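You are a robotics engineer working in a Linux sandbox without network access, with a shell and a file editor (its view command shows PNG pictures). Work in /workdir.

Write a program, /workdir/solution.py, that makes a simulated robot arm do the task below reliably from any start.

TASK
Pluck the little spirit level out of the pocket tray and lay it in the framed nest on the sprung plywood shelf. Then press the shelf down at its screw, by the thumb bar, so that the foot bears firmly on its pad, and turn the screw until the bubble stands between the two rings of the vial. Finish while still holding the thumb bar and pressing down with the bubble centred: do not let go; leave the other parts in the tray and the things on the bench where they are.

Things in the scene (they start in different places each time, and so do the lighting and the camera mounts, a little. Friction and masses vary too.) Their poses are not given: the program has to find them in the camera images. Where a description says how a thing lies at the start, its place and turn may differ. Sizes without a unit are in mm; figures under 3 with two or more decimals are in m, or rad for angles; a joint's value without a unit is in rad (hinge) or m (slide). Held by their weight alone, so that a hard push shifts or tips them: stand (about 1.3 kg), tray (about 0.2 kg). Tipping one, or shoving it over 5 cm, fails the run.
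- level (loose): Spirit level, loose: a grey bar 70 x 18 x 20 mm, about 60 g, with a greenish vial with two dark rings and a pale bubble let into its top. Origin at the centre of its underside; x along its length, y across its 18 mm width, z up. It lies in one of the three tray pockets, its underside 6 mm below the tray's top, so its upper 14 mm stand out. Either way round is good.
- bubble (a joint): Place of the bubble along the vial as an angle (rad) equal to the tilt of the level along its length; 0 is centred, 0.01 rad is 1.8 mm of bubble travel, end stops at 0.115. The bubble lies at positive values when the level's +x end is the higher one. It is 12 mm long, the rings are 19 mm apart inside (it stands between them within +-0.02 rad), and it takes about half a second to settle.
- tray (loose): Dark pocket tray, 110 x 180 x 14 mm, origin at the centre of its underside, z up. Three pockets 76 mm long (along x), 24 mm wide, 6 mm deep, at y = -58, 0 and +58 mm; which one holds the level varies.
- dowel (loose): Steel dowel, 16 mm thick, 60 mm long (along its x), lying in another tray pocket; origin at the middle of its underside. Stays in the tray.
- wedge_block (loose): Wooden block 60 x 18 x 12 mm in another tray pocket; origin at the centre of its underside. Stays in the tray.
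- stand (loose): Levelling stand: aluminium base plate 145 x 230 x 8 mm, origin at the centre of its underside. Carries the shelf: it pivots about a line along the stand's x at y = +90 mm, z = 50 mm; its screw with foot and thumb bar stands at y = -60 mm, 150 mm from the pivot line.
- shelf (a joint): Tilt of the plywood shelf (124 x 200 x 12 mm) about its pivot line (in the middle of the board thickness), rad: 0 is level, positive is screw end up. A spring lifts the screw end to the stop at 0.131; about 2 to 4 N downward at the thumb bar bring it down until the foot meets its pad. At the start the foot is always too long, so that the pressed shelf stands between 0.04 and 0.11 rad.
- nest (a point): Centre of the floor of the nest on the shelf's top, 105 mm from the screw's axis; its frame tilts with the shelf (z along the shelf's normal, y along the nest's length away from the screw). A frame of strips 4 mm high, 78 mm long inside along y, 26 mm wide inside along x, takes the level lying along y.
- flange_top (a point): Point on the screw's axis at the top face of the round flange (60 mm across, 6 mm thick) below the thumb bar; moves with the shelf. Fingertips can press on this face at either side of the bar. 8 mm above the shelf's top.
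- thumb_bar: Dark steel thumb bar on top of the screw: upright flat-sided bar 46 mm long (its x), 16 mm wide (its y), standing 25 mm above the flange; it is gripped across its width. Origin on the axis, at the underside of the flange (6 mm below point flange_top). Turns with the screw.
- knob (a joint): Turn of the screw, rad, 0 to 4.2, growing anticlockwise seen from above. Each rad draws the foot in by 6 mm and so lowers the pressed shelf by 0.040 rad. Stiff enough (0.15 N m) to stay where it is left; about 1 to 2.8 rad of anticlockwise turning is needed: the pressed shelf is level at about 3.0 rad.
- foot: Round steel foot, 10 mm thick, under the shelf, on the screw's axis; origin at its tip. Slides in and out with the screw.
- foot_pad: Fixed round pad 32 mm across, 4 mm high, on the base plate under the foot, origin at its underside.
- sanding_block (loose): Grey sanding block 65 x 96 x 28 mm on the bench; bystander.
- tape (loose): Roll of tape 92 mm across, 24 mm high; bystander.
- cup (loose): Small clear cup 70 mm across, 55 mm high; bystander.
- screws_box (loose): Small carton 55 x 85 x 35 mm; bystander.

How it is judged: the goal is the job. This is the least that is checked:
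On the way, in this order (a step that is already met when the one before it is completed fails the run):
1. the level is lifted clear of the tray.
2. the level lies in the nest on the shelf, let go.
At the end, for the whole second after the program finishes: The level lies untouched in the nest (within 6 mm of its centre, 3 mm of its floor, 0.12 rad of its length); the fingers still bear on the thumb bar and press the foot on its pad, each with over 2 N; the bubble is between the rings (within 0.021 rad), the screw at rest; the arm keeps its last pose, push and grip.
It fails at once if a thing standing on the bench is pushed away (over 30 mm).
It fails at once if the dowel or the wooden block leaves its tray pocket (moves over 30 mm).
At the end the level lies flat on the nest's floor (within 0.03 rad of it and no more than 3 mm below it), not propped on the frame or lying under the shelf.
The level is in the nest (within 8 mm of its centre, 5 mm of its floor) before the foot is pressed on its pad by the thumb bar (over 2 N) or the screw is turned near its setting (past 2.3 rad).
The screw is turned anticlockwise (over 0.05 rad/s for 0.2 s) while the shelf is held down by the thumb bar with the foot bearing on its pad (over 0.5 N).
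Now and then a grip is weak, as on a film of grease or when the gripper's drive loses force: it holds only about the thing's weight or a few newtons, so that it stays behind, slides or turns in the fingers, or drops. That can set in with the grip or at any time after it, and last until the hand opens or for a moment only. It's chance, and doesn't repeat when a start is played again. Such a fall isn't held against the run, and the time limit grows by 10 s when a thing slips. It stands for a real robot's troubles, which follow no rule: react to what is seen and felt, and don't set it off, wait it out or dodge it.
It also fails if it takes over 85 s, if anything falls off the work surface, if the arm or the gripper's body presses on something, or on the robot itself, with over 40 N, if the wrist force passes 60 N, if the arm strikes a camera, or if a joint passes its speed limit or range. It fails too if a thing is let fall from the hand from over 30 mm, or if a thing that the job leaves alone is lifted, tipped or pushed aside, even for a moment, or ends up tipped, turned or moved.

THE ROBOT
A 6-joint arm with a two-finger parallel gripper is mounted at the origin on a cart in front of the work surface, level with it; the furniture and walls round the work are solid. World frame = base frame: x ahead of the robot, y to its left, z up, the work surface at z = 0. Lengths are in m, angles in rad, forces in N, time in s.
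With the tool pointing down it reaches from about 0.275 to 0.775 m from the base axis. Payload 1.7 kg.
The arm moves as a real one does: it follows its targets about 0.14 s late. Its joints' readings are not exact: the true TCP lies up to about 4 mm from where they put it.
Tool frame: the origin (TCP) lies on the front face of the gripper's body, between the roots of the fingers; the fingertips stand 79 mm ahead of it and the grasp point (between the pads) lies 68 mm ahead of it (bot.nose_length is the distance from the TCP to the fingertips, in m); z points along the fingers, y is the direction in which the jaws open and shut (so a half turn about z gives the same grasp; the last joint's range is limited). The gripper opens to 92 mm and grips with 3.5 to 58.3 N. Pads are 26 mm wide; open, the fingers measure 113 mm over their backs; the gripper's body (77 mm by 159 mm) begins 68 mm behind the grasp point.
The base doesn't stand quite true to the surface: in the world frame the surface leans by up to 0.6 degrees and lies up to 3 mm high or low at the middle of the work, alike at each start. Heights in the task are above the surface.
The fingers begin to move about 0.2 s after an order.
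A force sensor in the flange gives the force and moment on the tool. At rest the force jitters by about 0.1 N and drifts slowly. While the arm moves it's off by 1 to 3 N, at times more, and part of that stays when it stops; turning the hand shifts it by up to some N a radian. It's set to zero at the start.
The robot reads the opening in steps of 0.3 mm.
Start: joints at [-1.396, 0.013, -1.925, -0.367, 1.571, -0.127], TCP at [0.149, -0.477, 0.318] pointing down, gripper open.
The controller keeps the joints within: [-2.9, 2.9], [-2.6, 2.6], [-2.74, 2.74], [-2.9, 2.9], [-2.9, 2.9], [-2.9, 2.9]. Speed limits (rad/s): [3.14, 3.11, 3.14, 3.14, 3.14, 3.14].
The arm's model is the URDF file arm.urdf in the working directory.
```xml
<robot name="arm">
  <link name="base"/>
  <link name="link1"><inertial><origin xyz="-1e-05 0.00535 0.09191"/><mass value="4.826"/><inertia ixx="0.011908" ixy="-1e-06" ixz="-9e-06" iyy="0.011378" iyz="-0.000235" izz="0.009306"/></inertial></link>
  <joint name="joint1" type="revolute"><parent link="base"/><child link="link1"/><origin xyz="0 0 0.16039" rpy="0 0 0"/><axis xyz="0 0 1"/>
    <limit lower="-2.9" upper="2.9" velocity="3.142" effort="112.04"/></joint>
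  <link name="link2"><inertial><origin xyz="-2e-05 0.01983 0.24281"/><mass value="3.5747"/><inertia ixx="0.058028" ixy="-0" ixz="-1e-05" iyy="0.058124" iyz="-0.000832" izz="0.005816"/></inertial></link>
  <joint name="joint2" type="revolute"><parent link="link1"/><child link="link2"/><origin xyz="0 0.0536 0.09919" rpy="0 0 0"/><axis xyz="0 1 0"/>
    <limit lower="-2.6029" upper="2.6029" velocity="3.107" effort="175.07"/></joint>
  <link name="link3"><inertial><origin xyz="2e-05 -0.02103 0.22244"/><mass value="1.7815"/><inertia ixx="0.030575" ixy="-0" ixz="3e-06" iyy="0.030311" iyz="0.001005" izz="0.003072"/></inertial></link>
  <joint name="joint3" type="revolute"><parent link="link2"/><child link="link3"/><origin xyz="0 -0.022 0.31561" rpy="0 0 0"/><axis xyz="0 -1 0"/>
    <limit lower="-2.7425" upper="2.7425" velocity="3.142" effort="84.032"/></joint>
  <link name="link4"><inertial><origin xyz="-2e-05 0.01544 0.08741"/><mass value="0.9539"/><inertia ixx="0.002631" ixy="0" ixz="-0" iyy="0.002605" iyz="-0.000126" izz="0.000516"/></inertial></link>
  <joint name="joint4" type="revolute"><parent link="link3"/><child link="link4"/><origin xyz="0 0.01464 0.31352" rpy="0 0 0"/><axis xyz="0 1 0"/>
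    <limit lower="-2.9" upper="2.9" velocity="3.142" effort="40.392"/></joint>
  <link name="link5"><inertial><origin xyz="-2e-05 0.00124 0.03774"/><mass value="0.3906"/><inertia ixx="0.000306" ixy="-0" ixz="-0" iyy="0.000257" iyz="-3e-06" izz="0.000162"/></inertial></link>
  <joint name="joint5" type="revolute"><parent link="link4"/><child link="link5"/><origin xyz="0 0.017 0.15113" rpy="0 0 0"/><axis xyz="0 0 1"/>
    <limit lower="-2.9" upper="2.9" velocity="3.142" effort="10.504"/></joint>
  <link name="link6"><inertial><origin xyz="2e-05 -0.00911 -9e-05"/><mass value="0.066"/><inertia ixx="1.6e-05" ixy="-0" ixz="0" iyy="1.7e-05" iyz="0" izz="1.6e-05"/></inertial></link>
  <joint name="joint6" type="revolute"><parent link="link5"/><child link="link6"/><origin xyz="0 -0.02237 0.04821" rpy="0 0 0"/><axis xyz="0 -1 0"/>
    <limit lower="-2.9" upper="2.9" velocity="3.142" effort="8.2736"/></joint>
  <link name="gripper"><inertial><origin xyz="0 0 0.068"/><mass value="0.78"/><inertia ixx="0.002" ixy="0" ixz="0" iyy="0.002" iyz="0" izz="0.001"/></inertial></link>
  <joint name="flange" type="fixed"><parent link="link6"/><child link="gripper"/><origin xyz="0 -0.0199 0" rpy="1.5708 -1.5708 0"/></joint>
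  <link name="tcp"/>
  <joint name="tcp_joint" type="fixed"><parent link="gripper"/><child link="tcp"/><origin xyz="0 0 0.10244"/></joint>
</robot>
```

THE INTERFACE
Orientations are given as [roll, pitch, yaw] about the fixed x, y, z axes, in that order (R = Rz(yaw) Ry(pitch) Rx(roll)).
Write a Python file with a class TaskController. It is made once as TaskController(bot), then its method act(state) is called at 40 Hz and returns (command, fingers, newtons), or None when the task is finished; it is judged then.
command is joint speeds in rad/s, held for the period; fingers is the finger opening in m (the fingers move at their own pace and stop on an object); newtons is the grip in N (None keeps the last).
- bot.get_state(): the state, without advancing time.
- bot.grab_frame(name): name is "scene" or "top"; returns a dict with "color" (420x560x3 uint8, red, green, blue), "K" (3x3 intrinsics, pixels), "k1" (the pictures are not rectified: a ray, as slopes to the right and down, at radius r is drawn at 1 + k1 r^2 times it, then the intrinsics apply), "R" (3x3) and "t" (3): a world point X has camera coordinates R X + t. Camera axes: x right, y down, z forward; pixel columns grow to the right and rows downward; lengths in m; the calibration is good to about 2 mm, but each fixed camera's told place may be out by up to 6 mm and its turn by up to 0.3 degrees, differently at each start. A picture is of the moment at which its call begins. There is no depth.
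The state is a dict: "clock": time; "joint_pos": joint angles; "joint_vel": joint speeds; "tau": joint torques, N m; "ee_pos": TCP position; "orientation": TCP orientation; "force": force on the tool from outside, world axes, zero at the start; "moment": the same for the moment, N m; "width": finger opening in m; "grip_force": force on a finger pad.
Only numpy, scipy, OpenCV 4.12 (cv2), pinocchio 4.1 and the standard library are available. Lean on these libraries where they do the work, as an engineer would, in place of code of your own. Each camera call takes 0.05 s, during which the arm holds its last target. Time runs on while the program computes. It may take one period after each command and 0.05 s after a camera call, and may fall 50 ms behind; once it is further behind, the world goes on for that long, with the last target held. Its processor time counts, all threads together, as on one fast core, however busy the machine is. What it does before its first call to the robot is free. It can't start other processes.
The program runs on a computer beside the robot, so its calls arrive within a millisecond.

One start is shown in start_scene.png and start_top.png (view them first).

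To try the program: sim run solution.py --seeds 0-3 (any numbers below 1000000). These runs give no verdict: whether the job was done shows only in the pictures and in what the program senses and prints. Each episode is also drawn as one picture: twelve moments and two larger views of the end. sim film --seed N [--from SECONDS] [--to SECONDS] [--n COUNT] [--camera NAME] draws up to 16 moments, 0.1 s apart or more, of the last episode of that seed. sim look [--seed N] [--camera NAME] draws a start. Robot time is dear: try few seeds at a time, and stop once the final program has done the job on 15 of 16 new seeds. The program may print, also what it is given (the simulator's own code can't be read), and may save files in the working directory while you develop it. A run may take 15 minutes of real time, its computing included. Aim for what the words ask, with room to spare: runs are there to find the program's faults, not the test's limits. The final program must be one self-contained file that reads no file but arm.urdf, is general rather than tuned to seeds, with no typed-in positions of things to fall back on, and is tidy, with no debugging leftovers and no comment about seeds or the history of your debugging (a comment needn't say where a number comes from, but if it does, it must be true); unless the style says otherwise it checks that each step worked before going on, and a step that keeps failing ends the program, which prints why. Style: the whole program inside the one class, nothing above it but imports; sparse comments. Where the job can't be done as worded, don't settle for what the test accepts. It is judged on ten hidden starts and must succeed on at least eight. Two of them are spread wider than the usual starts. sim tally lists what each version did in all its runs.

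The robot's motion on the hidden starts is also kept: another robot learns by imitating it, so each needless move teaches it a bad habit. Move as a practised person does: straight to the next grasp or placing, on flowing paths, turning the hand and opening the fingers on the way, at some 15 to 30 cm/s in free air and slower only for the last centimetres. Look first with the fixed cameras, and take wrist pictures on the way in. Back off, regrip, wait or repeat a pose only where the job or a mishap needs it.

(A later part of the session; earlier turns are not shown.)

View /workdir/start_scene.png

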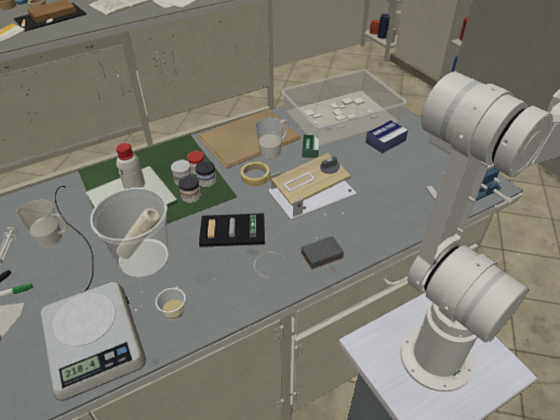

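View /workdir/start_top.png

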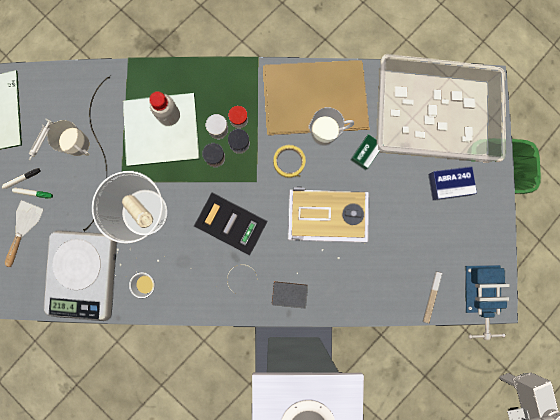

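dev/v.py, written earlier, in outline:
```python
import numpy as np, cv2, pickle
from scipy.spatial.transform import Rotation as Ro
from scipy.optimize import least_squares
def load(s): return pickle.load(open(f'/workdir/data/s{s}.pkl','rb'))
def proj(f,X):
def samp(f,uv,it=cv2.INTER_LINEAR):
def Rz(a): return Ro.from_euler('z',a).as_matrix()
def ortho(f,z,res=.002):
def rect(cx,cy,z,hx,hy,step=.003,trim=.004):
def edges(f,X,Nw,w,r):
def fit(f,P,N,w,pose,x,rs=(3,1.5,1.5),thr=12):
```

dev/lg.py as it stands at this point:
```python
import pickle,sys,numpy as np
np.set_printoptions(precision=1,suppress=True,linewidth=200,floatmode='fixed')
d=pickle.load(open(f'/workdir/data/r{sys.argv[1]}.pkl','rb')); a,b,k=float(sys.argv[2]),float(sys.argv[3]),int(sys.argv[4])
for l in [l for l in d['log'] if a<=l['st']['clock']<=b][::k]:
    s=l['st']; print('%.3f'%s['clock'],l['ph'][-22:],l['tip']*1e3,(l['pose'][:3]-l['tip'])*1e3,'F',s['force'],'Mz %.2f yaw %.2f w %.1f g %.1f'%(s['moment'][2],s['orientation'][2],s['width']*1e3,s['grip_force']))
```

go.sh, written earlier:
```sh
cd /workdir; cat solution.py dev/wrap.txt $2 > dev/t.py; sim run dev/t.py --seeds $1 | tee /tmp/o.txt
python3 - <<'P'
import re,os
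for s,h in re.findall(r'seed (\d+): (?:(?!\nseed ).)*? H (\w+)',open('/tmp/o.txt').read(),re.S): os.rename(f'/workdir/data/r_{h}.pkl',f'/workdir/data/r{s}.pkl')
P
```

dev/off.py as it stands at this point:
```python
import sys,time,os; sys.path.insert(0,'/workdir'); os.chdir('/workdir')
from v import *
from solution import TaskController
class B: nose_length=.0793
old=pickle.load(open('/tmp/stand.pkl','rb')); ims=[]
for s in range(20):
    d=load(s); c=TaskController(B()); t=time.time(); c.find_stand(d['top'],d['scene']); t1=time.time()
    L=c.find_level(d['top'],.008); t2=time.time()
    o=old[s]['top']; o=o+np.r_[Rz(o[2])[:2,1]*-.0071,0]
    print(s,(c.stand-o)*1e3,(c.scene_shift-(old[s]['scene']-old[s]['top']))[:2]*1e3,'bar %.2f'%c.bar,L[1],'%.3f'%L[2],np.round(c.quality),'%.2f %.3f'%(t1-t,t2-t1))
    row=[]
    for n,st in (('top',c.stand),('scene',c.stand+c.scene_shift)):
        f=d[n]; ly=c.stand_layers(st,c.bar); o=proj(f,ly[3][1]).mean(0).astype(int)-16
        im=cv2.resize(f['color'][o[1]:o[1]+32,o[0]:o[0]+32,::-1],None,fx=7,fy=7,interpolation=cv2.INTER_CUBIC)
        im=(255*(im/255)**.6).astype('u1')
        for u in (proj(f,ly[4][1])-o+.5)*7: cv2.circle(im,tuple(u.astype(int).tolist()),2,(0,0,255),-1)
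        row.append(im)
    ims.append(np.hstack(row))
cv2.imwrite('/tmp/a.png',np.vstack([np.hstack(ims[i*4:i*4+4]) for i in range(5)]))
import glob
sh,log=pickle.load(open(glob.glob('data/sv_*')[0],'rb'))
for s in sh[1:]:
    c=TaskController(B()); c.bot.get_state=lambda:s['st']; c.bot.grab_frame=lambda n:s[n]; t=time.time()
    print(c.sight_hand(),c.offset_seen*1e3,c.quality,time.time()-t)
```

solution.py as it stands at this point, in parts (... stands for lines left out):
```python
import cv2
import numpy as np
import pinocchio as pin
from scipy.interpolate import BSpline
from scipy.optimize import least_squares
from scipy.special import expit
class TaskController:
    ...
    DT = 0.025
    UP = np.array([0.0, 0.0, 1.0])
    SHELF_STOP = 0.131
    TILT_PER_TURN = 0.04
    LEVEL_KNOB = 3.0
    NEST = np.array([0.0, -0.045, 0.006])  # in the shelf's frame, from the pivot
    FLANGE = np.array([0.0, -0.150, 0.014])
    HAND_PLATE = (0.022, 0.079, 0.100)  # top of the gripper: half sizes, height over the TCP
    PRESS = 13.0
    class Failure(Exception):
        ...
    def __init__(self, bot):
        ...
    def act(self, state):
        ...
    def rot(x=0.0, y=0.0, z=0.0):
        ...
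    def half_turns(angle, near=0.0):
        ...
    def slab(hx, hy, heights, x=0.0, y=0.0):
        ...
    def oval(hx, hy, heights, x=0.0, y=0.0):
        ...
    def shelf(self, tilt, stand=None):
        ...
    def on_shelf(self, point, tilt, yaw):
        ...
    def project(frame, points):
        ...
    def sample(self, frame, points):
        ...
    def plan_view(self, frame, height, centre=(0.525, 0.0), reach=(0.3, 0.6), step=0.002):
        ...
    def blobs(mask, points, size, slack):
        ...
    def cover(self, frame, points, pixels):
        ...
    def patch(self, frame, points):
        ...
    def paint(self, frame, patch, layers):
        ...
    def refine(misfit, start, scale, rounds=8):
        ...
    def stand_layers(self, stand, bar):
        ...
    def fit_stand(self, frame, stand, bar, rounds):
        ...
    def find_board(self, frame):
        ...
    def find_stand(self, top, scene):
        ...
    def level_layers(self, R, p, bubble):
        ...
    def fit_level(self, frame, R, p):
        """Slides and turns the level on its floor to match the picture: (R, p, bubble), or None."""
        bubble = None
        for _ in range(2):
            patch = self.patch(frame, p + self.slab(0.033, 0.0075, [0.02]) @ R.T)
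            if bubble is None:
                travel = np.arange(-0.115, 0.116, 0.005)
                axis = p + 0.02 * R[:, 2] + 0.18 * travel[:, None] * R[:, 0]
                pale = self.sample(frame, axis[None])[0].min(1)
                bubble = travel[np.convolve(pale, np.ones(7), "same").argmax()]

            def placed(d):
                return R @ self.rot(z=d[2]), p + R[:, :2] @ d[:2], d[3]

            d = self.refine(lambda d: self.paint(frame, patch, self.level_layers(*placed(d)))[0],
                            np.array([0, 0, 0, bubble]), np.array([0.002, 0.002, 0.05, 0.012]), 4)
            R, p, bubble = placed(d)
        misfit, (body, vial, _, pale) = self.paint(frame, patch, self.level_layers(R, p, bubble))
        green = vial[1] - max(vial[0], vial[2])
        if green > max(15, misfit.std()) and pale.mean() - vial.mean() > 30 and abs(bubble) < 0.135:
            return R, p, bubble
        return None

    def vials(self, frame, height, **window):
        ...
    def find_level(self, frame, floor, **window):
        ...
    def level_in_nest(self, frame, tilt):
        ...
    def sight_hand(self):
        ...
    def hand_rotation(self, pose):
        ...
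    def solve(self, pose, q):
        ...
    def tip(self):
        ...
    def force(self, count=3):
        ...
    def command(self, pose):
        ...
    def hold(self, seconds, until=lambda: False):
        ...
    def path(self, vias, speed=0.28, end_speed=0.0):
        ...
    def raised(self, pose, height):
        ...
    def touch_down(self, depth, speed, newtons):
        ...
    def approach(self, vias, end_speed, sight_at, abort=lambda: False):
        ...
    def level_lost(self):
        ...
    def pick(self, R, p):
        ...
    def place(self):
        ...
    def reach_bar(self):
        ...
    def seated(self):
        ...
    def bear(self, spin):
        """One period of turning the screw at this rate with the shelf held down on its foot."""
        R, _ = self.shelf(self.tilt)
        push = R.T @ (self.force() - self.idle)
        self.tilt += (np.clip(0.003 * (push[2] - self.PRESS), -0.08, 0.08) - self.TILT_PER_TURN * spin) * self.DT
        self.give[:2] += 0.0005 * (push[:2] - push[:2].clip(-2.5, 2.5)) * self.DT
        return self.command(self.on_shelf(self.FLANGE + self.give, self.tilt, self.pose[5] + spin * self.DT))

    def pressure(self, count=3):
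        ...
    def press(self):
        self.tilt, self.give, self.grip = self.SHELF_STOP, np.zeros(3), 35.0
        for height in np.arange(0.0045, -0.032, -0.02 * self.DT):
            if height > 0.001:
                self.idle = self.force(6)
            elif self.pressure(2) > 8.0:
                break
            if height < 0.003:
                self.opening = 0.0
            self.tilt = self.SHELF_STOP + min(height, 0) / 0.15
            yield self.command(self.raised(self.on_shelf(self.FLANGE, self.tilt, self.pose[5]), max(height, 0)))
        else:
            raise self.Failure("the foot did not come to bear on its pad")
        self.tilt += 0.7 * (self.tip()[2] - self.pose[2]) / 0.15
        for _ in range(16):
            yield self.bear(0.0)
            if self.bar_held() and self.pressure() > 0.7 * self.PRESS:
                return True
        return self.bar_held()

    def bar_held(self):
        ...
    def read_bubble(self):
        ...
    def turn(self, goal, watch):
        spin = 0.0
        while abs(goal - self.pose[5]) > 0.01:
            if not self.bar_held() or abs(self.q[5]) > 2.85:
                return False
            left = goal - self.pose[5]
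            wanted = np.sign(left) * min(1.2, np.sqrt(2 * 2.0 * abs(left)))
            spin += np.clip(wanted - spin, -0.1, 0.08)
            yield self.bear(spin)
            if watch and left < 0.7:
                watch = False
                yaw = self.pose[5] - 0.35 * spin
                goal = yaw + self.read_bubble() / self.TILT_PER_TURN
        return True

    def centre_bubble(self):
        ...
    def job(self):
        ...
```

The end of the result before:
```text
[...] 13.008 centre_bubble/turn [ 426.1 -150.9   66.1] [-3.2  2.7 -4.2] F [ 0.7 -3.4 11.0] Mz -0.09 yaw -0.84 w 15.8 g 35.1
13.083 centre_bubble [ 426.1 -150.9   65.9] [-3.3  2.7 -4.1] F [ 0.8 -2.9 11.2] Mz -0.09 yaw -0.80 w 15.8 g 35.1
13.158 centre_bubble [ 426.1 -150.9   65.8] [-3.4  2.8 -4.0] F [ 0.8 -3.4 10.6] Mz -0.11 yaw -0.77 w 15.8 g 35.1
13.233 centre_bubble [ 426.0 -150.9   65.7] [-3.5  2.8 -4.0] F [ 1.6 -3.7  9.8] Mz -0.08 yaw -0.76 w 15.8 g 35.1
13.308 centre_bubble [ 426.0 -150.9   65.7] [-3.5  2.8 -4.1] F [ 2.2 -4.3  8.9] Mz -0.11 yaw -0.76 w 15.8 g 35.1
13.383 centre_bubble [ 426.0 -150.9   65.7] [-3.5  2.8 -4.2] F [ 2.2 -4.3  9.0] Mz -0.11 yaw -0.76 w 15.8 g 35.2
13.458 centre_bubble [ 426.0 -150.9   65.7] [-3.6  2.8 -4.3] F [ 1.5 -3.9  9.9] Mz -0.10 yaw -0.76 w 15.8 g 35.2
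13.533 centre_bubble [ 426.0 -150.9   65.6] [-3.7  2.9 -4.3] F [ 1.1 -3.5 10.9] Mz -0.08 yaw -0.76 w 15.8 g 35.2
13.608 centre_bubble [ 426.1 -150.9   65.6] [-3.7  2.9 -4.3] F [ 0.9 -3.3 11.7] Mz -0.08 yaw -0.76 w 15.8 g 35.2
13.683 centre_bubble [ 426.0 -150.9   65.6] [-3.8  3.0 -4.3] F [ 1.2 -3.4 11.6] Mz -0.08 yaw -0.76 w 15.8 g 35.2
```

```bash
cd /workdir/dev; cat > sh.py <<'E'
import sys; from v import *
rows=[]
for s in sys.argv[1:]:
    d=pickle.load(open(f'/workdir/data/r{s}.pkl','rb')); x,y,a=d['stand']; c=np.array([x,y,.07])+Rz(a)@[0,.02,0]; row=[]
    for n,st,f in d['shots'][3:][-5:]:
        o=proj(f,c).astype(int)-[38,30]
        im=cv2.resize(f['color'][o[1]:o[1]+60,o[0]:o[0]+76,::-1],None,fx=5,fy=5,interpolation=cv2.INTER_CUBIC)
        cv2.putText(im,'%s %s %.2f'%(s,n,st['clock']),(3,14),0,.5,(0,0,255)); row.append(im)
    rows.append(np.hstack(row+[row[0]*0]*(5-len(row))))
cv2.imwrite('/tmp/a.png',np.vstack(rows))
E
python3 sh.py 0 1 2 3
```

View /tmp/a.png

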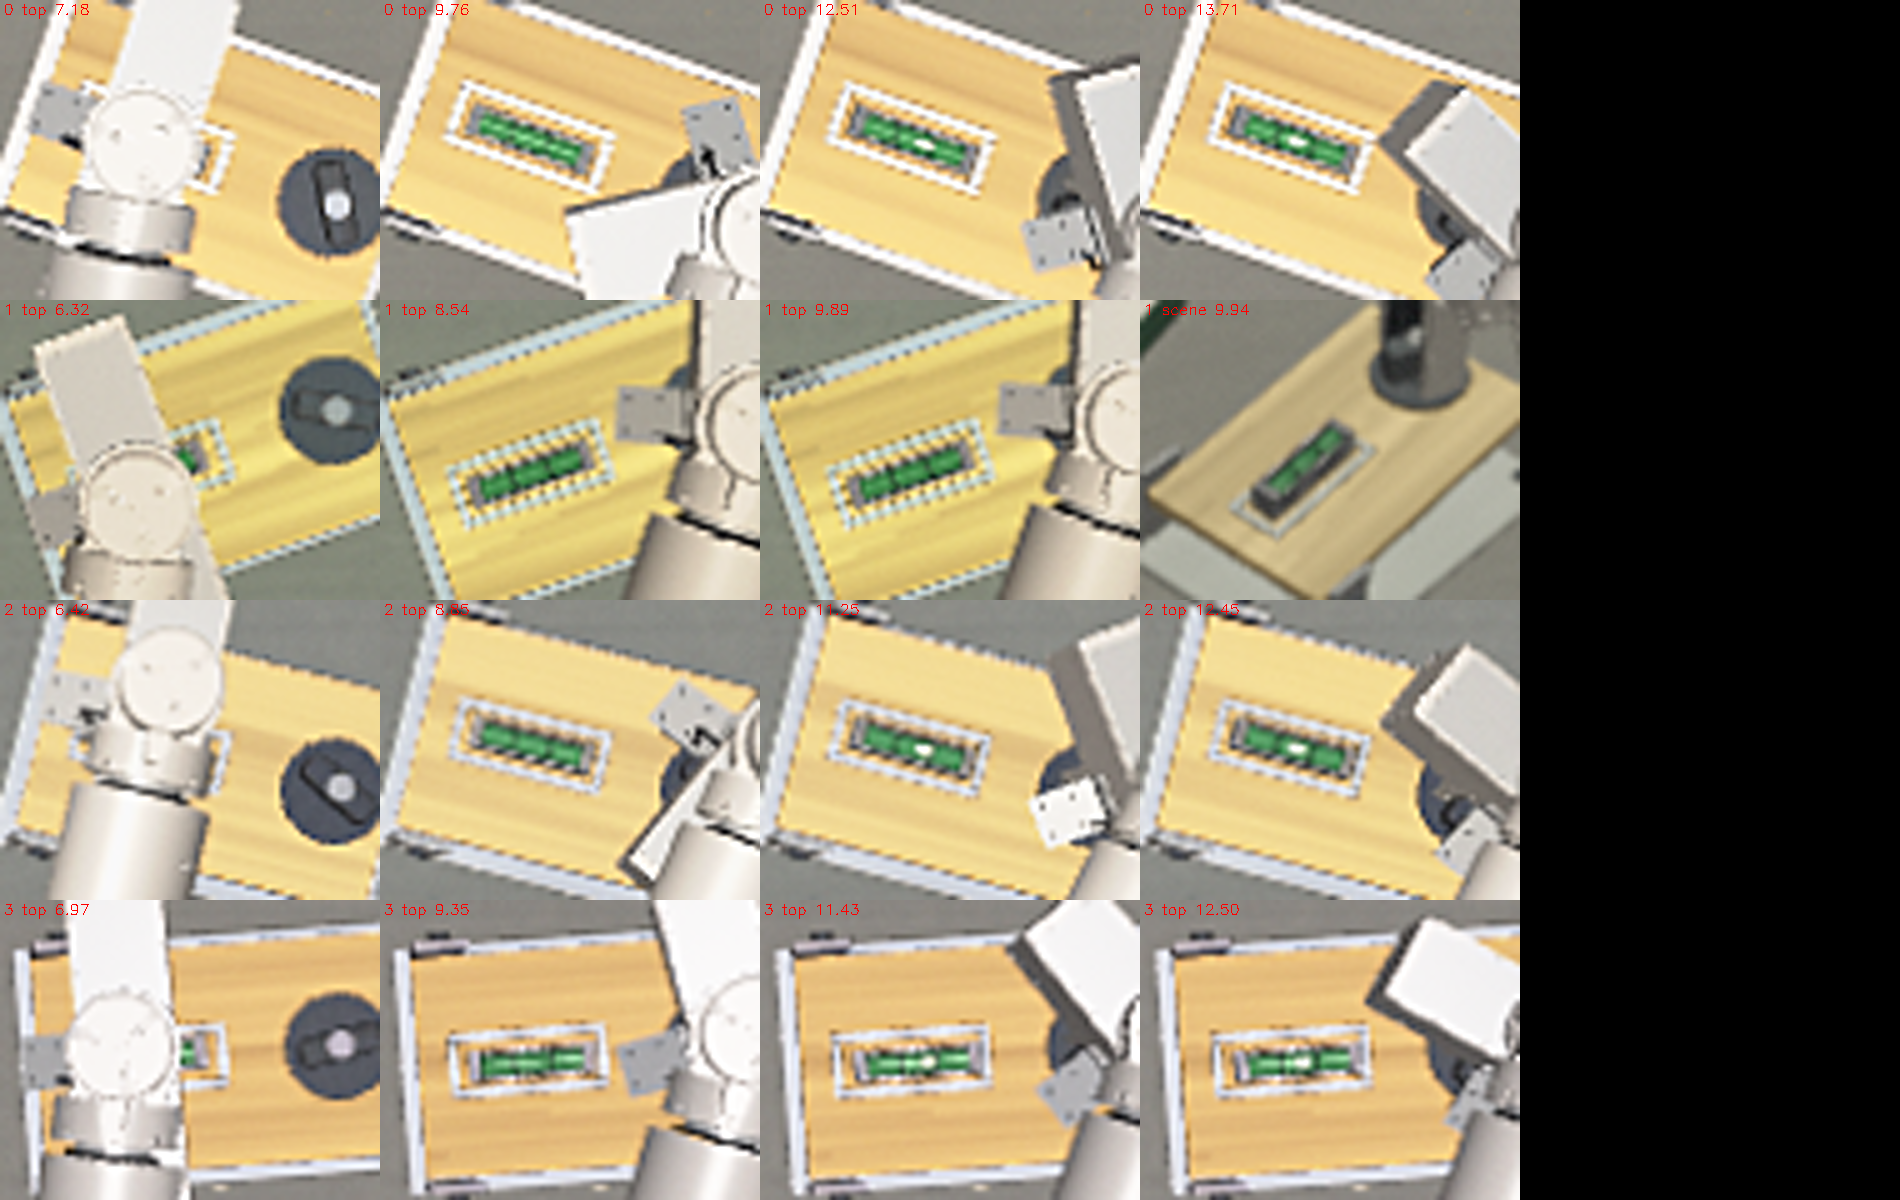

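```bash
cd /workdir; python3 - <<'E'
s=open('solution.py').read()
def rep(a,b):
    global s
    assert s.count(a)==1,a
    s=s.replace(a,b)
rep('''        green = vial[1] - max(vial[0], vial[2])
        if green > max(15, misfit.std()) and pale.mean() - vial.mean() > 30 and abs(bubble) < 0.135:
            return R, p, bubble
        return None
''','''        if vial[1] - max(vial[0], vial[2]) < max(15, 0.6 * misfit.std()):
            return None
        self.quality = vial.round(), pale.round(), misfit.std()
        # Near its end stops the bubble sinks out of sight.
        return R, p, bubble if pale.min() - vial.min() > 85 and abs(bubble) < 0.1 else None
''')
rep('''        R, _ = self.shelf(self.tilt)
        push = R.T @ (self.force() - self.idle)
        self.tilt += (np.clip(0.003 * (push[2] - self.PRESS), -0.08, 0.08) - self.TILT_PER_TURN * spin) * self.DT
        self.give[:2] += 0.0005 * (push[:2] - push[:2].clip(-2.5, 2.5)) * self.DT
        return self.command(self.on_shelf(self.FLANGE + self.give, self.tilt, self.pose[5] + spin * self.DT))
''','''        self.tilt -= self.TILT_PER_TURN * spin * self.DT
        self.lead += np.clip(0.0006 * (self.PRESS - self.pressure()), -0.01, 0.01) * self.DT
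        return self.command(self.on_shelf(self.FLANGE - self.lead * self.UP, self.tilt, self.pose[5] + spin * self.DT))
''')
rep("self.tilt, self.give, self.grip = self.SHELF_STOP, np.zeros(3), 35.0","self.tilt, self.grip = self.SHELF_STOP, 35.0")
rep('''        self.tilt += 0.7 * (self.tip()[2] - self.pose[2]) / 0.15
''','''        self.lead = self.tip()[2] - self.pose[2]
        self.tilt += self.lead / 0.15
''')
rep('''            if watch and left < 0.7:
                watch = False
                yaw = self.pose[5] - 0.35 * spin
                goal = yaw + self.read_bubble() / self.TILT_PER_TURN
''','''            if watch and left < 0.85:
                watch, bubble = False, self.read_bubble()
                if bubble is not None:
                    goal = self.pose[5] - 0.28 * spin + bubble / self.TILT_PER_TURN
''')
open('solution.py','w').write(s)
s=open('dev/wrap.txt').read()
rep("bubble %.4f tilt %.3f'%((R.T@r[0])[0,0],r[2],tilt))","bubble %s tilt %.3f knob %.2f'%((R.T@r[0])[0,0],r[2] and round(r[2],4),tilt,(s.pose[5]-s.stand[2]+np.pi)),getattr(s,'quality',''))")
open('dev/wrap.txt','w').write(s)
E
bash dev/go.sh 4-11 | grep -v drawn
```

```text
seed 4: ran (14.87 s, 0.07 s of it while the program computed)
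  peaks (forces smoothed over 0.04 s; joint_speed as a share of its limit): {'wrist_N': 17.09, 'joint_speed': 0.38}
  printed:
    3.15 sight True [-4.6  4.5  0. ]
    6.50 sight True [-5.5  5.5 -4.2]
    8.88 sight True [-6.1  6.1 -4.2]
    9.18 nest [-0.6 -1.2] yaw -0.000 bubble None tilt 0.131 knob 1.27 (array([ 63., 161.,  85.]), array([109., 208., 127.]), np.float64(35.82583843120265))
    11.07 nest [ 0.3 -1.8] yaw -0.002 bubble 0.035 tilt 0.031 knob 2.20 (array([ 58., 159.,  81.]), array([200., 223., 204.]), np.float64(38.02378693830941))
    12.43 nest [ 0.1 -1.7] yaw -0.008 bubble 0.0081 tilt 0.010 knob 2.73 (array([ 52., 154.,  75.]), array([239., 253., 237.]), np.float64(35.346814837704606))
    13.57 nest [ 0.1 -2.2] yaw -0.018 bubble -0.0003 tilt 0.002 knob 2.92 (array([ 51., 151.,  73.]), array([237., 254., 237.]), np.float64(35.69187229166986))
    ok True
    13.57 end maxF 20.2 F [-1.7 -2.8 13.4] w 0.0158 g 35.0 H bd9ac8
seed 5: ran (14.2 s, 0.07 s of it while the program computed)
  peaks (forces smoothed over 0.04 s; joint_speed as a share of its limit): {'wrist_N': 16.59, 'joint_speed': 0.38}
  printed:
    3.23 sight True [-1.3  0.8  0. ]
    6.45 sight True [-1.1  0.5 -4.2]
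    8.93 sight True [-1.9  1.4 -4.2]
    9.22 nest [-0.9 -0.5] yaw -0.017 bubble None tilt 0.131 knob 0.76 (array([ 78., 159.,  94.]), array([105., 189., 116.]), np.float64(30.612228274117147))
    11.43 nest [-0.  -1.9] yaw 0.003 bubble 0.041 tilt 0.029 knob 2.20 (array([ 81., 164.,  97.]), array([211., 232., 220.]), np.float64(36.30721715455721))
    12.90 nest [ 0.  -1.8] yaw -0.014 bubble 0.0023 tilt 0.002 knob 2.88 (array([ 75., 156.,  90.]), array([255., 255., 261.]), np.float64(35.38891954219927))
    ok True
    12.90 end maxF 17.1 F [ 2.1 -5.1 13.1] w 0.0158 g 35.0 H db4bba
seed 6: ran (14.88 s, 0.08 s of it while the program computed)
  peaks (forces smoothed over 0.04 s; joint_speed as a share of its limit): {'wrist_N': 19.91, 'joint_speed': 0.4}
  printed:
    3.11 sight True [-2.8 -1.1  0. ]
    6.21 sight True [-1.9 -0.8 -4.1]
    8.46 sight True [-1.2 -0.9 -4.1]
    8.76 nest [-0.   0.7] yaw 0.013 bubble None tilt 0.131 knob 0.56 (array([ 84., 150.,  95.]), array([144., 215., 160.]), np.float64(29.763672987766803))
    11.08 nest [ 0.7 -1.6] yaw 0.022 bubble 0.0329 tilt 0.029 knob 2.21 (array([ 83., 151.,  94.]), array([213., 235., 221.]), np.float64(31.611128031797726))
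    12.38 nest [ 0.7 -1.7] yaw 0.019 bubble 0.0094 tilt 0.010 knob 2.69 (array([ 77., 145.,  89.]), array([235., 246., 238.]), np.float64(28.471544287839635))
    13.58 nest [ 0.7 -1.6] yaw 0.018 bubble 0.0019 tilt 0.001 knob 2.92 (array([ 77., 146.,  88.]), array([237., 244., 238.]), np.float64(27.404818781966355))
    ok True
    13.58 end maxF 20.8 F [-0.8 -3.5 12.7] w 0.0158 g 34.8 H 787eef
seed 7: ran (15.81 s, 0.08 s of it while the program computed)
  peaks (forces smoothed over 0.04 s; joint_speed as a share of its limit): {'wrist_N': 16.14, 'joint_speed': 0.42}
  printed:
    3.88 sight True [-4.1 -2.   0. ]
    7.91 sight True [-1.4 -0.4 -4.5]
    10.51 sight True [-1.3 -0.3 -4.5]
    10.81 nest [-0.2 -0.3] yaw -0.014 bubble None tilt 0.131 knob 0.59 (array([ 75., 160.,  97.]), array([112., 205., 134.]), np.float64(29.105952418695658))
    13.13 nest [ 0.9 -2.4] yaw 0.003 bubble 0.0362 tilt 0.027 knob 2.21 (array([ 71., 160.,  95.]), array([195., 220., 201.]), np.float64(32.42245723073302))
    14.51 nest [ 0.8 -2.4] yaw 0.024 bubble 0.0065 tilt 0.005 knob 2.77 (array([ 68., 157.,  91.]), array([246., 248., 244.]), np.float64(29.251306597458527))
    ok True
    14.51 end maxF 18.6 F [-5.  -0.6 13.1] w 0.0158 g 34.9 H ade4e8
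seed 8: ran (14.9 s, 0.05 s of it while the program computed)
  peaks (forces smoothed over 0.04 s; joint_speed as a share of its limit): {'wrist_N': 15.77, 'joint_speed': 0.42}
  printed:
    3.65 sight True [-1.6 -3.5  0. ]
    7.12 sight True [-1.1 -3.5 -4.3]
    9.70 sight True [-0.9 -4.2 -4.3]
    10.00 nest [-0.9 -0.7] yaw 0.001 bubble None tilt 0.131 knob 0.59 (array([ 64., 134.,  75.]), array([128., 197., 129.]), np.float64(41.666173405683864))
    12.30 nest [-0.4 -1.2] yaw 0.011 bubble 0.0331 tilt 0.029 knob 2.21 (array([ 61., 133.,  72.]), array([202., 216., 196.]), np.float64(36.232439370444965))
    13.60 nest [-0.5 -1.3] yaw 0.006 bubble 0.0051 tilt 0.010 knob 2.69 (array([ 56., 129.,  68.]), array([248., 254., 232.]), np.float64(34.39590867862144))
    ok True
    13.60 end maxF 21.4 F [ 7.6 -1.5 12.5] w 0.0158 g 34.9 H bdfe85
seed 9: ran (14.51 s, 0.08 s of it while the program computed)
  peaks (forces smoothed over 0.04 s; joint_speed as a share of its limit): {'wrist_N': 13.7, 'joint_speed': 0.38}
  printed:
    3.63 sight True [4.1 1.8 0. ]
    7.21 sight True [ 4.8  1.9 -4.1]
    9.58 sight True [ 5.1  1.2 -4.1]
    9.88 nest [-0.8 -0.4] yaw 0.021 bubble None tilt 0.131 knob 1.48 (array([ 71., 143.,  90.]), array([111., 191., 128.]), np.float64(34.744384334758166))
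    11.93 nest [ 0.  -2.8] yaw -0.025 bubble 0.0317 tilt 0.028 knob 2.20 (array([ 68., 143.,  88.]), array([198., 219., 204.]), np.float64(37.69395710629238))
    13.21 nest [ 0.  -3.6] yaw -0.020 bubble 0.0049 tilt 0.010 knob 2.65 (array([ 62., 135.,  82.]), array([245., 249., 247.]), np.float64(37.534919107180386))
    ok True
    13.21 end maxF 14.3 F [-3.5 -0.7 12.7] w 0.0158 g 35.0 H 4884d6
seed 10: ran (13.2 s, 0.1 s of it while the program computed)
  peaks (forces smoothed over 0.04 s; joint_speed as a share of its limit): {'wrist_N': 17.45, 'joint_speed': 0.38}
  printed:
    3.17 sight True [-1.1  1.5  0. ]
    6.40 sight True [-0.6  1.6 -4.1]
    8.57 sight True [-0.8  1.5 -4.1]
    8.88 nest [-1.4 -1.5] yaw 0.005 bubble None tilt 0.131 knob 1.60 (array([ 76., 132.,  82.]), array([108., 171., 114.]), np.float64(24.516028256009))
    10.60 nest [-1.1 -3. ] yaw 0.005 bubble 0.0327 tilt 0.032 knob 2.20 (array([ 81., 138.,  86.]), array([233., 236., 219.]), np.float64(29.289665106024657))
    11.90 nest [-1.  -2.6] yaw 0.012 bubble 0.0058 tilt 0.013 knob 2.68 (array([ 82., 140.,  88.]), array([257., 253., 237.]), np.float64(29.232318969303197))
    ok True
    11.90 end maxF 18.8 F [-3.4 -4.1 12.7] w 0.0158 g 34.9 H fbe936
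seed 11: ran (15.14 s, 0.12 s of it while the program computed)
  peaks (forces smoothed over 0.04 s; joint_speed as a share of its limit): {'wrist_N': 16.42, 'joint_speed': 0.38}
  printed:
    3.32 sight True [-9.1 -2.3  0. ]
    6.62 sight True [-6.9  0.6 -4.1]
    9.02 sight True [-6.7 -0.1 -4.1]
    9.32 nest [-1.1 -2.2] yaw 0.009 bubble None tilt 0.131 knob 1.15 (array([ 54., 124.,  72.]), array([ 74., 151.,  92.]), np.float64(18.15604390498901))
    11.32 nest [-0.6 -2.9] yaw 0.015 bubble 0.0343 tilt 0.031 knob 2.20 (array([ 52., 123.,  69.]), array([200., 209., 190.]), np.float64(18.843454471908082))
    12.64 nest [-0.6 -2.3] yaw -0.011 bubble 0.0097 tilt 0.011 knob 2.71 (array([ 50., 119.,  67.]), array([255., 248., 239.]), np.float64(19.78298887822268))
    13.84 nest [-0.6 -2.8] yaw -0.002 bubble -0.003 tilt 0.001 knob 2.95 (array([ 51., 119.,  67.]), array([238., 241., 223.]), np.float64(18.757709379824774))
    ok True
    13.84 end maxF 17.5 F [ 5.2 -0.8 13.3] w 0.0158 g 35.0 H bb62d1
8 run
```

```bash
cd /workdir/dev; cat > chk.py <<'E'
import sys; from v import *
for s in sys.argv[1:]:
    d=pickle.load(open(f'/workdir/data/r{s}.pkl','rb')); x,y,a=d['stand']
    tops=[f for n,st,f in d['shots'] if n=='top']
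    def shift(f0,f1,c,R,hx,hy,z):
        u,v=np.meshgrid(np.arange(-hx,hx,1.),np.arange(-hy,hy,1.)); X=c+np.stack([u,v,0*u+z],-1)/1e3@R.T
        a,b=[cv2.GaussianBlur(samp(f,proj(f,X)).mean(-1),(0,0),2) for f in (f0,f1)]
        return cv2.findTransformECC(a,b,np.eye(2,3,dtype='f4'),cv2.MOTION_TRANSLATION)[1][:,2]
    R=Rz(a); out=[shift(tops[0],tops[-1],np.array([x,y,0])+R@[sx*.072,.112,0],R,14,14,8).round(1) for sx in (-1,1)]
    T=[l for l in d['log'] if 'turn' in l['ph'] or l['ph'].endswith('bubble')]
    fz=np.array([l['st']['force'][2] for l in T]); q6=[l['st']['joint_pos'][5] for l in d['log']]
    print(s,'stand shift',out,'Fz %.1f..%.1f'%(fz.min(),fz.max()),'q6 max %.2f'%max(q6),'gain',(np.median(tops[-1]['color'][100:300,150:400]/(tops[0]['color'][100:300,150:400]+1e-3))).round(3), 'noise',np.median(np.abs(tops[-1]['color'][100:300,50:250].astype(float)-tops[0]['color'][100:300,50:250])))
E
python3 chk.py 4 5 6 7 8 9 10 11; cd ..; sim film --seed 7 --from 3.8 --to 5.3 --n 4 --camera scene
```

```text
4 stand shift [array([ 1.8, -1.2], dtype=float32), array([ 1.3, -1.9], dtype=float32)] Fz 10.6..17.5 q6 max 1.59 gain 0.989 noise 2.0
5 stand shift [array([-0.1, -2.8], dtype=float32), array([-0.6, -0.9], dtype=float32)] Fz 10.2..16.7 q6 max 2.18 gain 0.983 noise 3.0
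6 stand shift [array([ 0.9, -3.5], dtype=float32), array([ 0.3, -2.3], dtype=float32)] Fz 8.3..20.2 q6 max 2.09 gain 0.989 noise 2.0
7 stand shift [array([ 0.7, -2.5], dtype=float32), array([ 0.1, -1.9], dtype=float32)] Fz 11.7..17.2 q6 max 2.27 gain 0.983 noise 3.0
8 stand shift [array([ 0.6, -1.5], dtype=float32), array([ 0.8, -1.1], dtype=float32)] Fz 8.6..15.9 q6 max 1.89 gain 0.985 noise 2.0
9 stand shift [array([ 1.5, -3.3], dtype=float32), array([ 1.3, -3.8], dtype=float32)] Fz 8.5..13.7 q6 max 1.05 gain 0.976 noise 3.0
10 stand shift [array([ 0.4, -1.5], dtype=float32), array([-0. , -0.9], dtype=float32)] Fz 11.7..17.3 q6 max 1.56 gain 0.991 noise 2.0
11 stand shift [array([ 0.8, -0.9], dtype=float32), array([ 1.1, -0.8], dtype=float32)] Fz 10.3..15.7 q6 max 1.93 gain 0.985 noise 2.0
picture: /workdir/pics/part_0_7.png
```

View /workdir/pics/part_0_7.png

```bash
cd /workdir; python3 dev/lg.py 9 9.7 14 3;  python3 dev/lg.py 7 3.7 5.6 3
```

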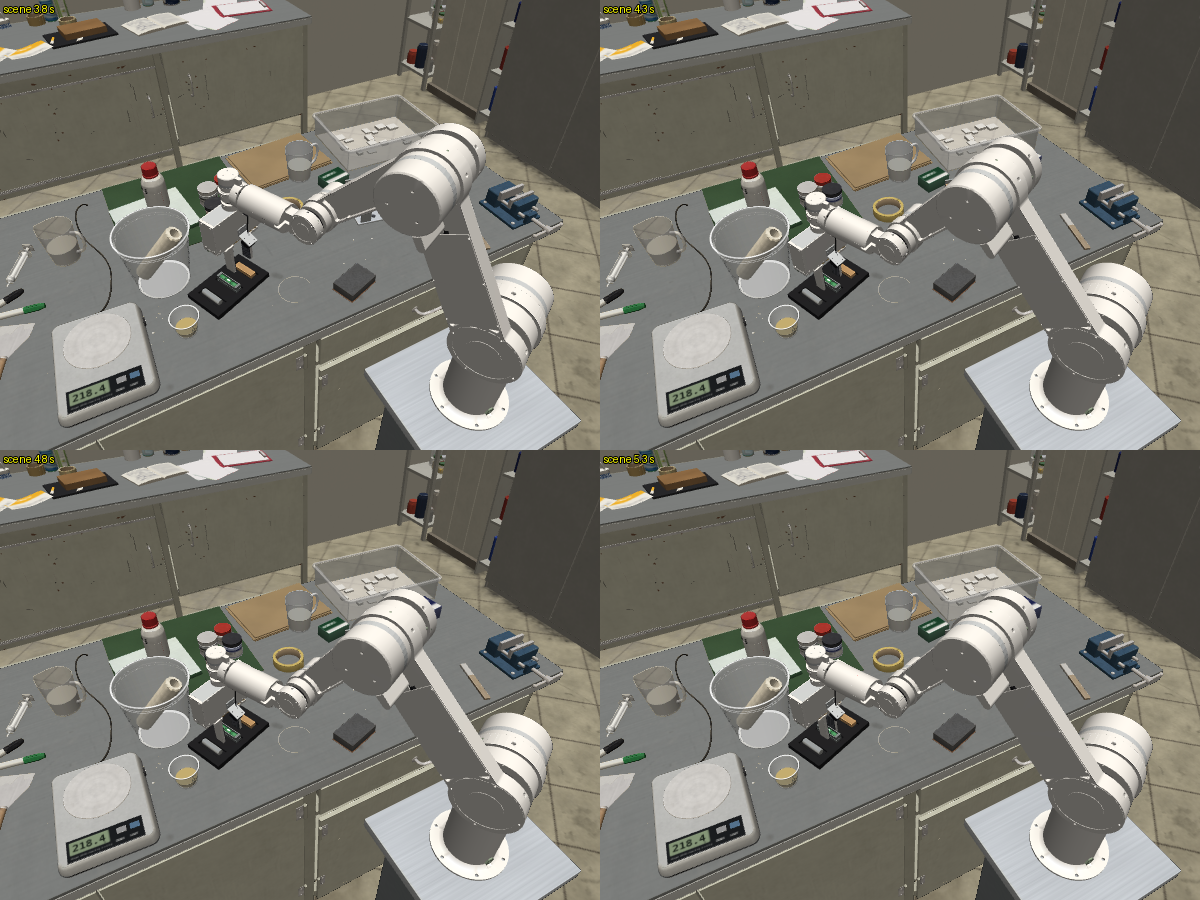

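```text
9.708 reach_bar/approach [ 639.4 -265.7  115.6] [ -0.3  -2.0 -18.9] F [-0.3 -0.7  0.4] Mz 0.01 yaw -1.47 w 35.9 g 0.0
9.783 reach_bar/approach [ 640.1 -266.7  107.8] [ -0.8  -1.7 -16.5] F [-0.5 -1.1  1.0] Mz 0.01 yaw -1.47 w 35.9 g 0.0
9.858 reach_bar/approach [ 639.7 -267.4   98.7] [ -0.4  -1.4 -10.3] F [ 0.2 -1.4  0.7] Mz -0.01 yaw -1.47 w 35.9 g 0.0
9.933 press [ 639.1 -267.9   91.5] [ 0.2 -1.1 -4.6] F [-0.4 -0.6 -0.5] Mz 0.01 yaw -1.47 w 35.9 g 0.0
10.008 press [ 639.1 -268.4   88.1] [ 0.3 -0.8 -2.6] F [-0.6 -0.1 -0.5] Mz 0.00 yaw -1.47 w 35.9 g 0.0
10.083 press [ 639.4 -268.8   87.1] [-0.0 -0.5 -3.2] F [-0.7 -0.6 -0.2] Mz -0.00 yaw -1.47 w 35.9 g 0.0
10.158 press [ 639.8 -269.2   86.5] [-0.3 -0.4 -4.0] F [-0.6 -0.4  0.5] Mz -0.00 yaw -1.47 w 35.9 g 0.0
10.233 press [ 639.7 -269.2   85.0] [-0.2 -0.7 -4.0] F [-0.4 -0.3  0.3] Mz 0.01 yaw -1.47 w 30.2 g 0.0
10.308 press [ 639.6 -269.2   83.1] [-0.0 -1.0 -3.5] F [-11.9   4.3   2.8] Mz -0.32 yaw -1.47 w 15.8 g 35.1
10.383 press [ 639.7 -269.6   81.6] [-0.0 -0.9 -3.5] F [-2.2  1.5  2.9] Mz -0.06 yaw -1.47 w 15.8 g 35.0
10.458 press [ 639.7 -269.9   80.0] [-0.0 -0.8 -3.5] F [-2.3  1.9  2.4] Mz -0.02 yaw -1.47 w 15.8 g 35.0
10.533 press [ 639.9 -270.3   78.6] [-0.2 -0.7 -3.5] F [-2.7  1.8  2.8] Mz 0.01 yaw -1.47 w 15.8 g 35.0
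10.608 press [ 640.0 -270.6   77.1] [-0.2 -0.6 -3.5] F [-2.6  2.2  2.8] Mz 0.02 yaw -1.47 w 15.8 g 35.0
10.683 press [ 640.1 -270.9   75.7] [-0.2 -0.5 -3.5] F [-2.4  1.7  2.7] Mz 0.05 yaw -1.47 w 15.8 g 35.0
10.758 press [ 640.2 -271.2   74.2] [-0.3 -0.5 -3.6] F [-2.5  1.8  3.2] Mz 0.05 yaw -1.47 w 15.8 g 35.0
10.833 press [ 640.2 -271.5   72.8] [-0.3 -0.4 -3.6] F [-2.9  2.8  4.4] Mz 0.07 yaw -1.47 w 15.8 g 35.0
10.908 press [ 641.0 -272.2   72.5] [-1.1  0.6 -4.0] F [-2.7  1.8  7.6] Mz 0.13 yaw -1.47 w 15.8 g 35.1
10.983 press [ 641.6 -273.1   72.4] [-1.7  1.4 -4.1] F [-3.8  4.6  8.9] Mz 0.08 yaw -1.47 w 15.8 g 35.0
11.058 press [ 641.8 -274.3   72.5] [-2.0  2.6 -4.5] F [-0.7  3.5  8.2] Mz 0.03 yaw -1.47 w 15.8 g 35.0
11.133 centre_bubble/turn [ 641.8 -274.7   72.5] [-1.9  3.0 -4.6] F [-0.9  4.0  9.6] Mz 0.02 yaw -1.47 w 15.8 g 35.0
11.208 centre_bubble/turn [ 641.8 -274.9   72.5] [-1.9  3.2 -5.0] F [-0.8  4.1  8.5] Mz 0.02 yaw -1.47 w 15.8 g 35.0
11.283 centre_bubble/turn [ 641.8 -274.9   72.4] [-1.9  3.2 -5.2] F [-1.5  4.2 10.7] Mz -0.16 yaw -1.46 w 15.8 g 35.0
11.358 centre_bubble/turn [ 641.8 -274.9   72.2] [-1.9  3.1 -5.5] F [-1.5  2.7 11.9] Mz -0.14 yaw -1.44 w 15.8 g 35.0
11.433 centre_bubble/turn [ 641.7 -275.0   71.9] [-1.8  3.1 -5.7] F [-0.2  1.3 12.6] Mz -0.13 yaw -1.40 w 15.8 g 35.0
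11.508 centre_bubble/turn [ 641.8 -275.0   71.6] [-1.8  3.1 -5.9] F [-3.4  0.7 12.8] Mz -0.18 yaw -1.34 w 15.8 g 35.0
11.583 centre_bubble/turn [ 641.9 -275.0   71.2] [-2.0  3.0 -6.0] F [-2.8 -1.7 12.9] Mz -0.18 yaw -1.26 w 15.8 g 35.0
11.658 centre_bubble/turn [ 642.0 -275.0   70.7] [-2.1  3.0 -6.1] F [-3.7 -1.8 11.6] Mz -0.18 yaw -1.17 w 15.8 g 35.0
11.733 centre_bubble/turn [ 642.0 -275.1   70.2] [-2.1  3.0 -6.1] F [-2.8 -0.8 11.8] Mz -0.17 yaw -1.09 w 15.8 g 35.0
11.808 centre_bubble/turn [ 642.1 -275.2   69.7] [-2.1  3.1 -6.2] F [-3.0 -0.5 12.5] Mz -0.18 yaw -1.00 w 15.8 g 35.0
11.883 centre_bubble/turn [ 642.1 -275.3   69.2] [-2.1  3.1 -6.2] F [-3.4 -0.4 13.0] Mz -0.17 yaw -0.91 w 15.8 g 35.0
12.008 centre_bubble/turn [ 642.1 -275.4   68.4] [-2.2  3.2 -5.9] F [-3.0 -0.7 13.4] Mz -0.17 yaw -0.78 w 15.8 g 35.0
12.083 centre_bubble/turn [ 642.1 -275.5   68.0] [-2.1  3.3 -6.0] F [-2.9 -0.8 12.2] Mz -0.18 yaw -0.71 w 15.8 g 35.0
12.158 centre_bubble/turn [ 642.1 -275.6   67.6] [-2.1  3.3 -6.0] F [-3.0 -0.5 11.7] Mz -0.17 yaw -0.63 w 15.8 g 35.0
12.233 centre_bubble/turn [ 642.0 -275.7   67.1] [-2.1  3.4 -5.9] F [-2.9 -1.0 12.5] Mz -0.16 yaw -0.56 w 15.8 g 35.0
12.308 centre_bubble/turn [ 642.0 -275.9   66.6] [-2.0  3.5 -5.8] F [-3.7 -0.5 13.3] Mz -0.15 yaw -0.49 w 15.8 g 35.0
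12.383 centre_bubble/turn [ 642.0 -275.9   66.3] [-2.0  3.6 -5.6] F [-3.3 -0.0 13.1] Mz -0.18 yaw -0.43 w 15.8 g 35.0
12.458 centre_bubble/turn [ 642.0 -276.0   66.0] [-2.0  3.7 -5.4] F [-4.0 -0.1 13.3] Mz -0.15 yaw -0.38 w 15.8 g 35.0
12.533 centre_bubble [ 642.0 -276.1   65.8] [-2.0  3.7 -5.2] F [-3.5 -0.7 12.5] Mz -0.14 yaw -0.34 w 15.8 g 35.0
12.608 centre_bubble [ 642.0 -276.1   65.7] [-2.0  3.7 -5.1] F [-3.6 -0.1 12.4] Mz -0.14 yaw -0.32 w 15.8 g 35.0
12.683 centre_bubble [ 642.0 -276.1   65.6] [-2.0  3.8 -5.1] F [-3.6 -0.6 12.8] Mz -0.16 yaw -0.31 w 15.8 g 35.0
12.758 centre_bubble [ 642.0 -276.1   65.6] [-2.0  3.8 -5.0] F [-3.5 -0.8 12.5] Mz -0.15 yaw -0.31 w 15.8 g 35.0
12.833 centre_bubble [ 642.0 -276.1   65.6] [-2.0  3.8 -5.0] F [-3.6 -1.0 12.3] Mz -0.15 yaw -0.30 w 15.8 g 35.0
12.908 centre_bubble [ 642.0 -276.1   65.6] [-2.0  3.8 -5.0] F [-3.4 -0.9 12.5] Mz -0.15 yaw -0.30 w 15.8 g 35.0
12.983 centre_bubble [ 642.0 -276.1   65.6] [-2.0  3.8 -5.0] F [-3.5 -0.7 12.5] Mz -0.14 yaw -0.30 w 15.8 g 35.0
13.058 centre_bubble [ 642.0 -276.1   65.6] [-2.0  3.8 -5.1] F [-3.2 -0.9 12.4] Mz -0.16 yaw -0.30 w 15.8 g 35.0
13.133 centre_bubble [ 642.0 -276.1   65.6] [-2.0  3.8 -5.0] F [-3.4 -0.7 12.6] Mz -0.15 yaw -0.30 w 15.8 g 35.0
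3.708 pick/approach [485.6 289.7 115.6] [ 10.2  23.7 -36.4] F [-2.6  0.3  0.5] Mz 0.04 yaw 0.42 w 46.0 g 0.0
3.783 pick/approach [490.7 301.4  99.5] [  8.7  19.9 -34.4] F [-3.7  0.7  0.4] Mz 0.04 yaw 0.42 w 46.0 g 0.0
3.908 pick/approach [495.5 316.2  73.2] [  6.4  10.8 -20.6] F [-3.5  0.2  0.2] Mz 0.06 yaw 0.42 w 46.0 g 0.0
3.983 pick/approach [495.7 320.3  62.1] [  7.7  10.1 -19.8] F [-3.0  0.4 -0.5] Mz 0.06 yaw 0.42 w 46.0 g 0.0
4.058 pick/approach [498.6 324.9  54.6] [  5.5   7.3 -20.4] F [-2.8  1.2  0.0] Mz 0.03 yaw 0.42 w 46.0 g 0.0
4.133 pick/approach [502.0 329.0  46.3] [  2.4   3.7 -17.6] F [-3.8  0.3  0.2] Mz 0.05 yaw 0.42 w 46.0 g 0.0
4.208 pick/approach [503.2 331.1  37.6] [  1.2   1.8 -11.6] F [-3.4  0.3 -0.6] Mz 0.06 yaw 0.42 w 46.0 g 0.0
4.283 pick/touch_down [503.4 331.7  30.9] [ 1.0  1.1 -6.3] F [-2.9  0.6 -0.3] Mz 0.05 yaw 0.42 w 46.0 g 0.0
4.358 pick/touch_down [503.6 332.0  27.3] [ 0.8  0.8 -4.0] F [-3.2  0.8  0.1] Mz 0.05 yaw 0.42 w 46.0 g 0.0
4.433 pick/touch_down [504.2 332.4  26.0] [ 0.2  0.4 -4.1] F [-2.9  0.9  0.3] Mz 0.04 yaw 0.42 w 46.0 g 0.0
4.508 pick/touch_down [504.8 332.8  25.2] [-0.4  0.0 -4.6] F [-2.9  0.7  0.1] Mz 0.05 yaw 0.42 w 46.0 g 0.0
4.583 pick/touch_down [505.0 333.0  23.9] [-0.6 -0.2 -4.6] F [-3.5  1.0  0.1] Mz 0.05 yaw 0.42 w 46.0 g 0.0
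4.658 pick/touch_down [504.9 333.0  22.1] [-0.5 -0.2 -4.2] F [-3.3  0.7 -0.1] Mz 0.04 yaw 0.42 w 46.0 g 0.0
4.733 pick/touch_down [504.8 333.0  20.3] [-0.4 -0.1 -3.7] F [-3.3  1.0  0.7] Mz 0.04 yaw 0.42 w 46.0 g 0.0
4.808 pick/touch_down [504.7 332.9  18.7] [-0.3 -0.1 -3.5] F [-3.3  1.0  0.8] Mz 0.06 yaw 0.42 w 46.0 g 0.0
4.883 pick/hold [505.7 333.5  14.0] [-1.3 -0.6  1.0] F [-6.4 -1.0  9.8] Mz 0.12 yaw 0.42 w 46.0 g 4.5
4.958 pick/hold [505.8 333.5  14.0] [-1.4 -0.7  1.0] F [-5.4 -0.2  6.5] Mz 0.09 yaw 0.42 w 46.0 g 2.9
5.033 pick/hold [505.7 333.5  14.0] [-1.3 -0.6  1.0] F [-1.7  1.6  3.1] Mz -0.02 yaw 0.42 w 46.0 g 1.4
5.108 pick/hold [505.0 333.7  14.0] [-0.6 -0.9  1.0] F [-3.8  2.5  2.3] Mz 0.04 yaw 0.42 w 35.3 g 1.0
5.183 place/approach [504.8 333.3  14.1] [-0.4 -0.5  1.8] F [-3.2  0.8 -0.9] Mz 0.03 yaw 0.42 w 18.0 g 25.4
5.258 place/approach [504.8 333.2  14.4] [-0.4 -0.5  4.7] F [-3.1  0.5 -0.2] Mz 0.03 yaw 0.42 w 18.0 g 25.0
5.333 place/approach [504.8 333.2  15.6] [-0.2 -1.3 11.5] F [-3.6  0.5 -0.8] Mz 0.04 yaw 0.42 w 18.0 g 25.0
5.408 place/approach [504.4 333.0  19.1] [ 0.9 -4.1 20.4] F [-2.8  0.9 -1.5] Mz 0.03 yaw 0.42 w 18.0 g 25.0
5.483 place/approach [503.6 332.6  26.4] [  3.2 -10.9  27.9] F [-3.3  0.9 -2.1] Mz 0.03 yaw 0.41 w 18.0 g 25.0
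5.558 place/approach [503.6 330.6  38.4] [  5.8 -21.3  30.6] F [-3.7  1.6 -1.7] Mz 0.06 yaw 0.40 w 18.0 g 25.0
```

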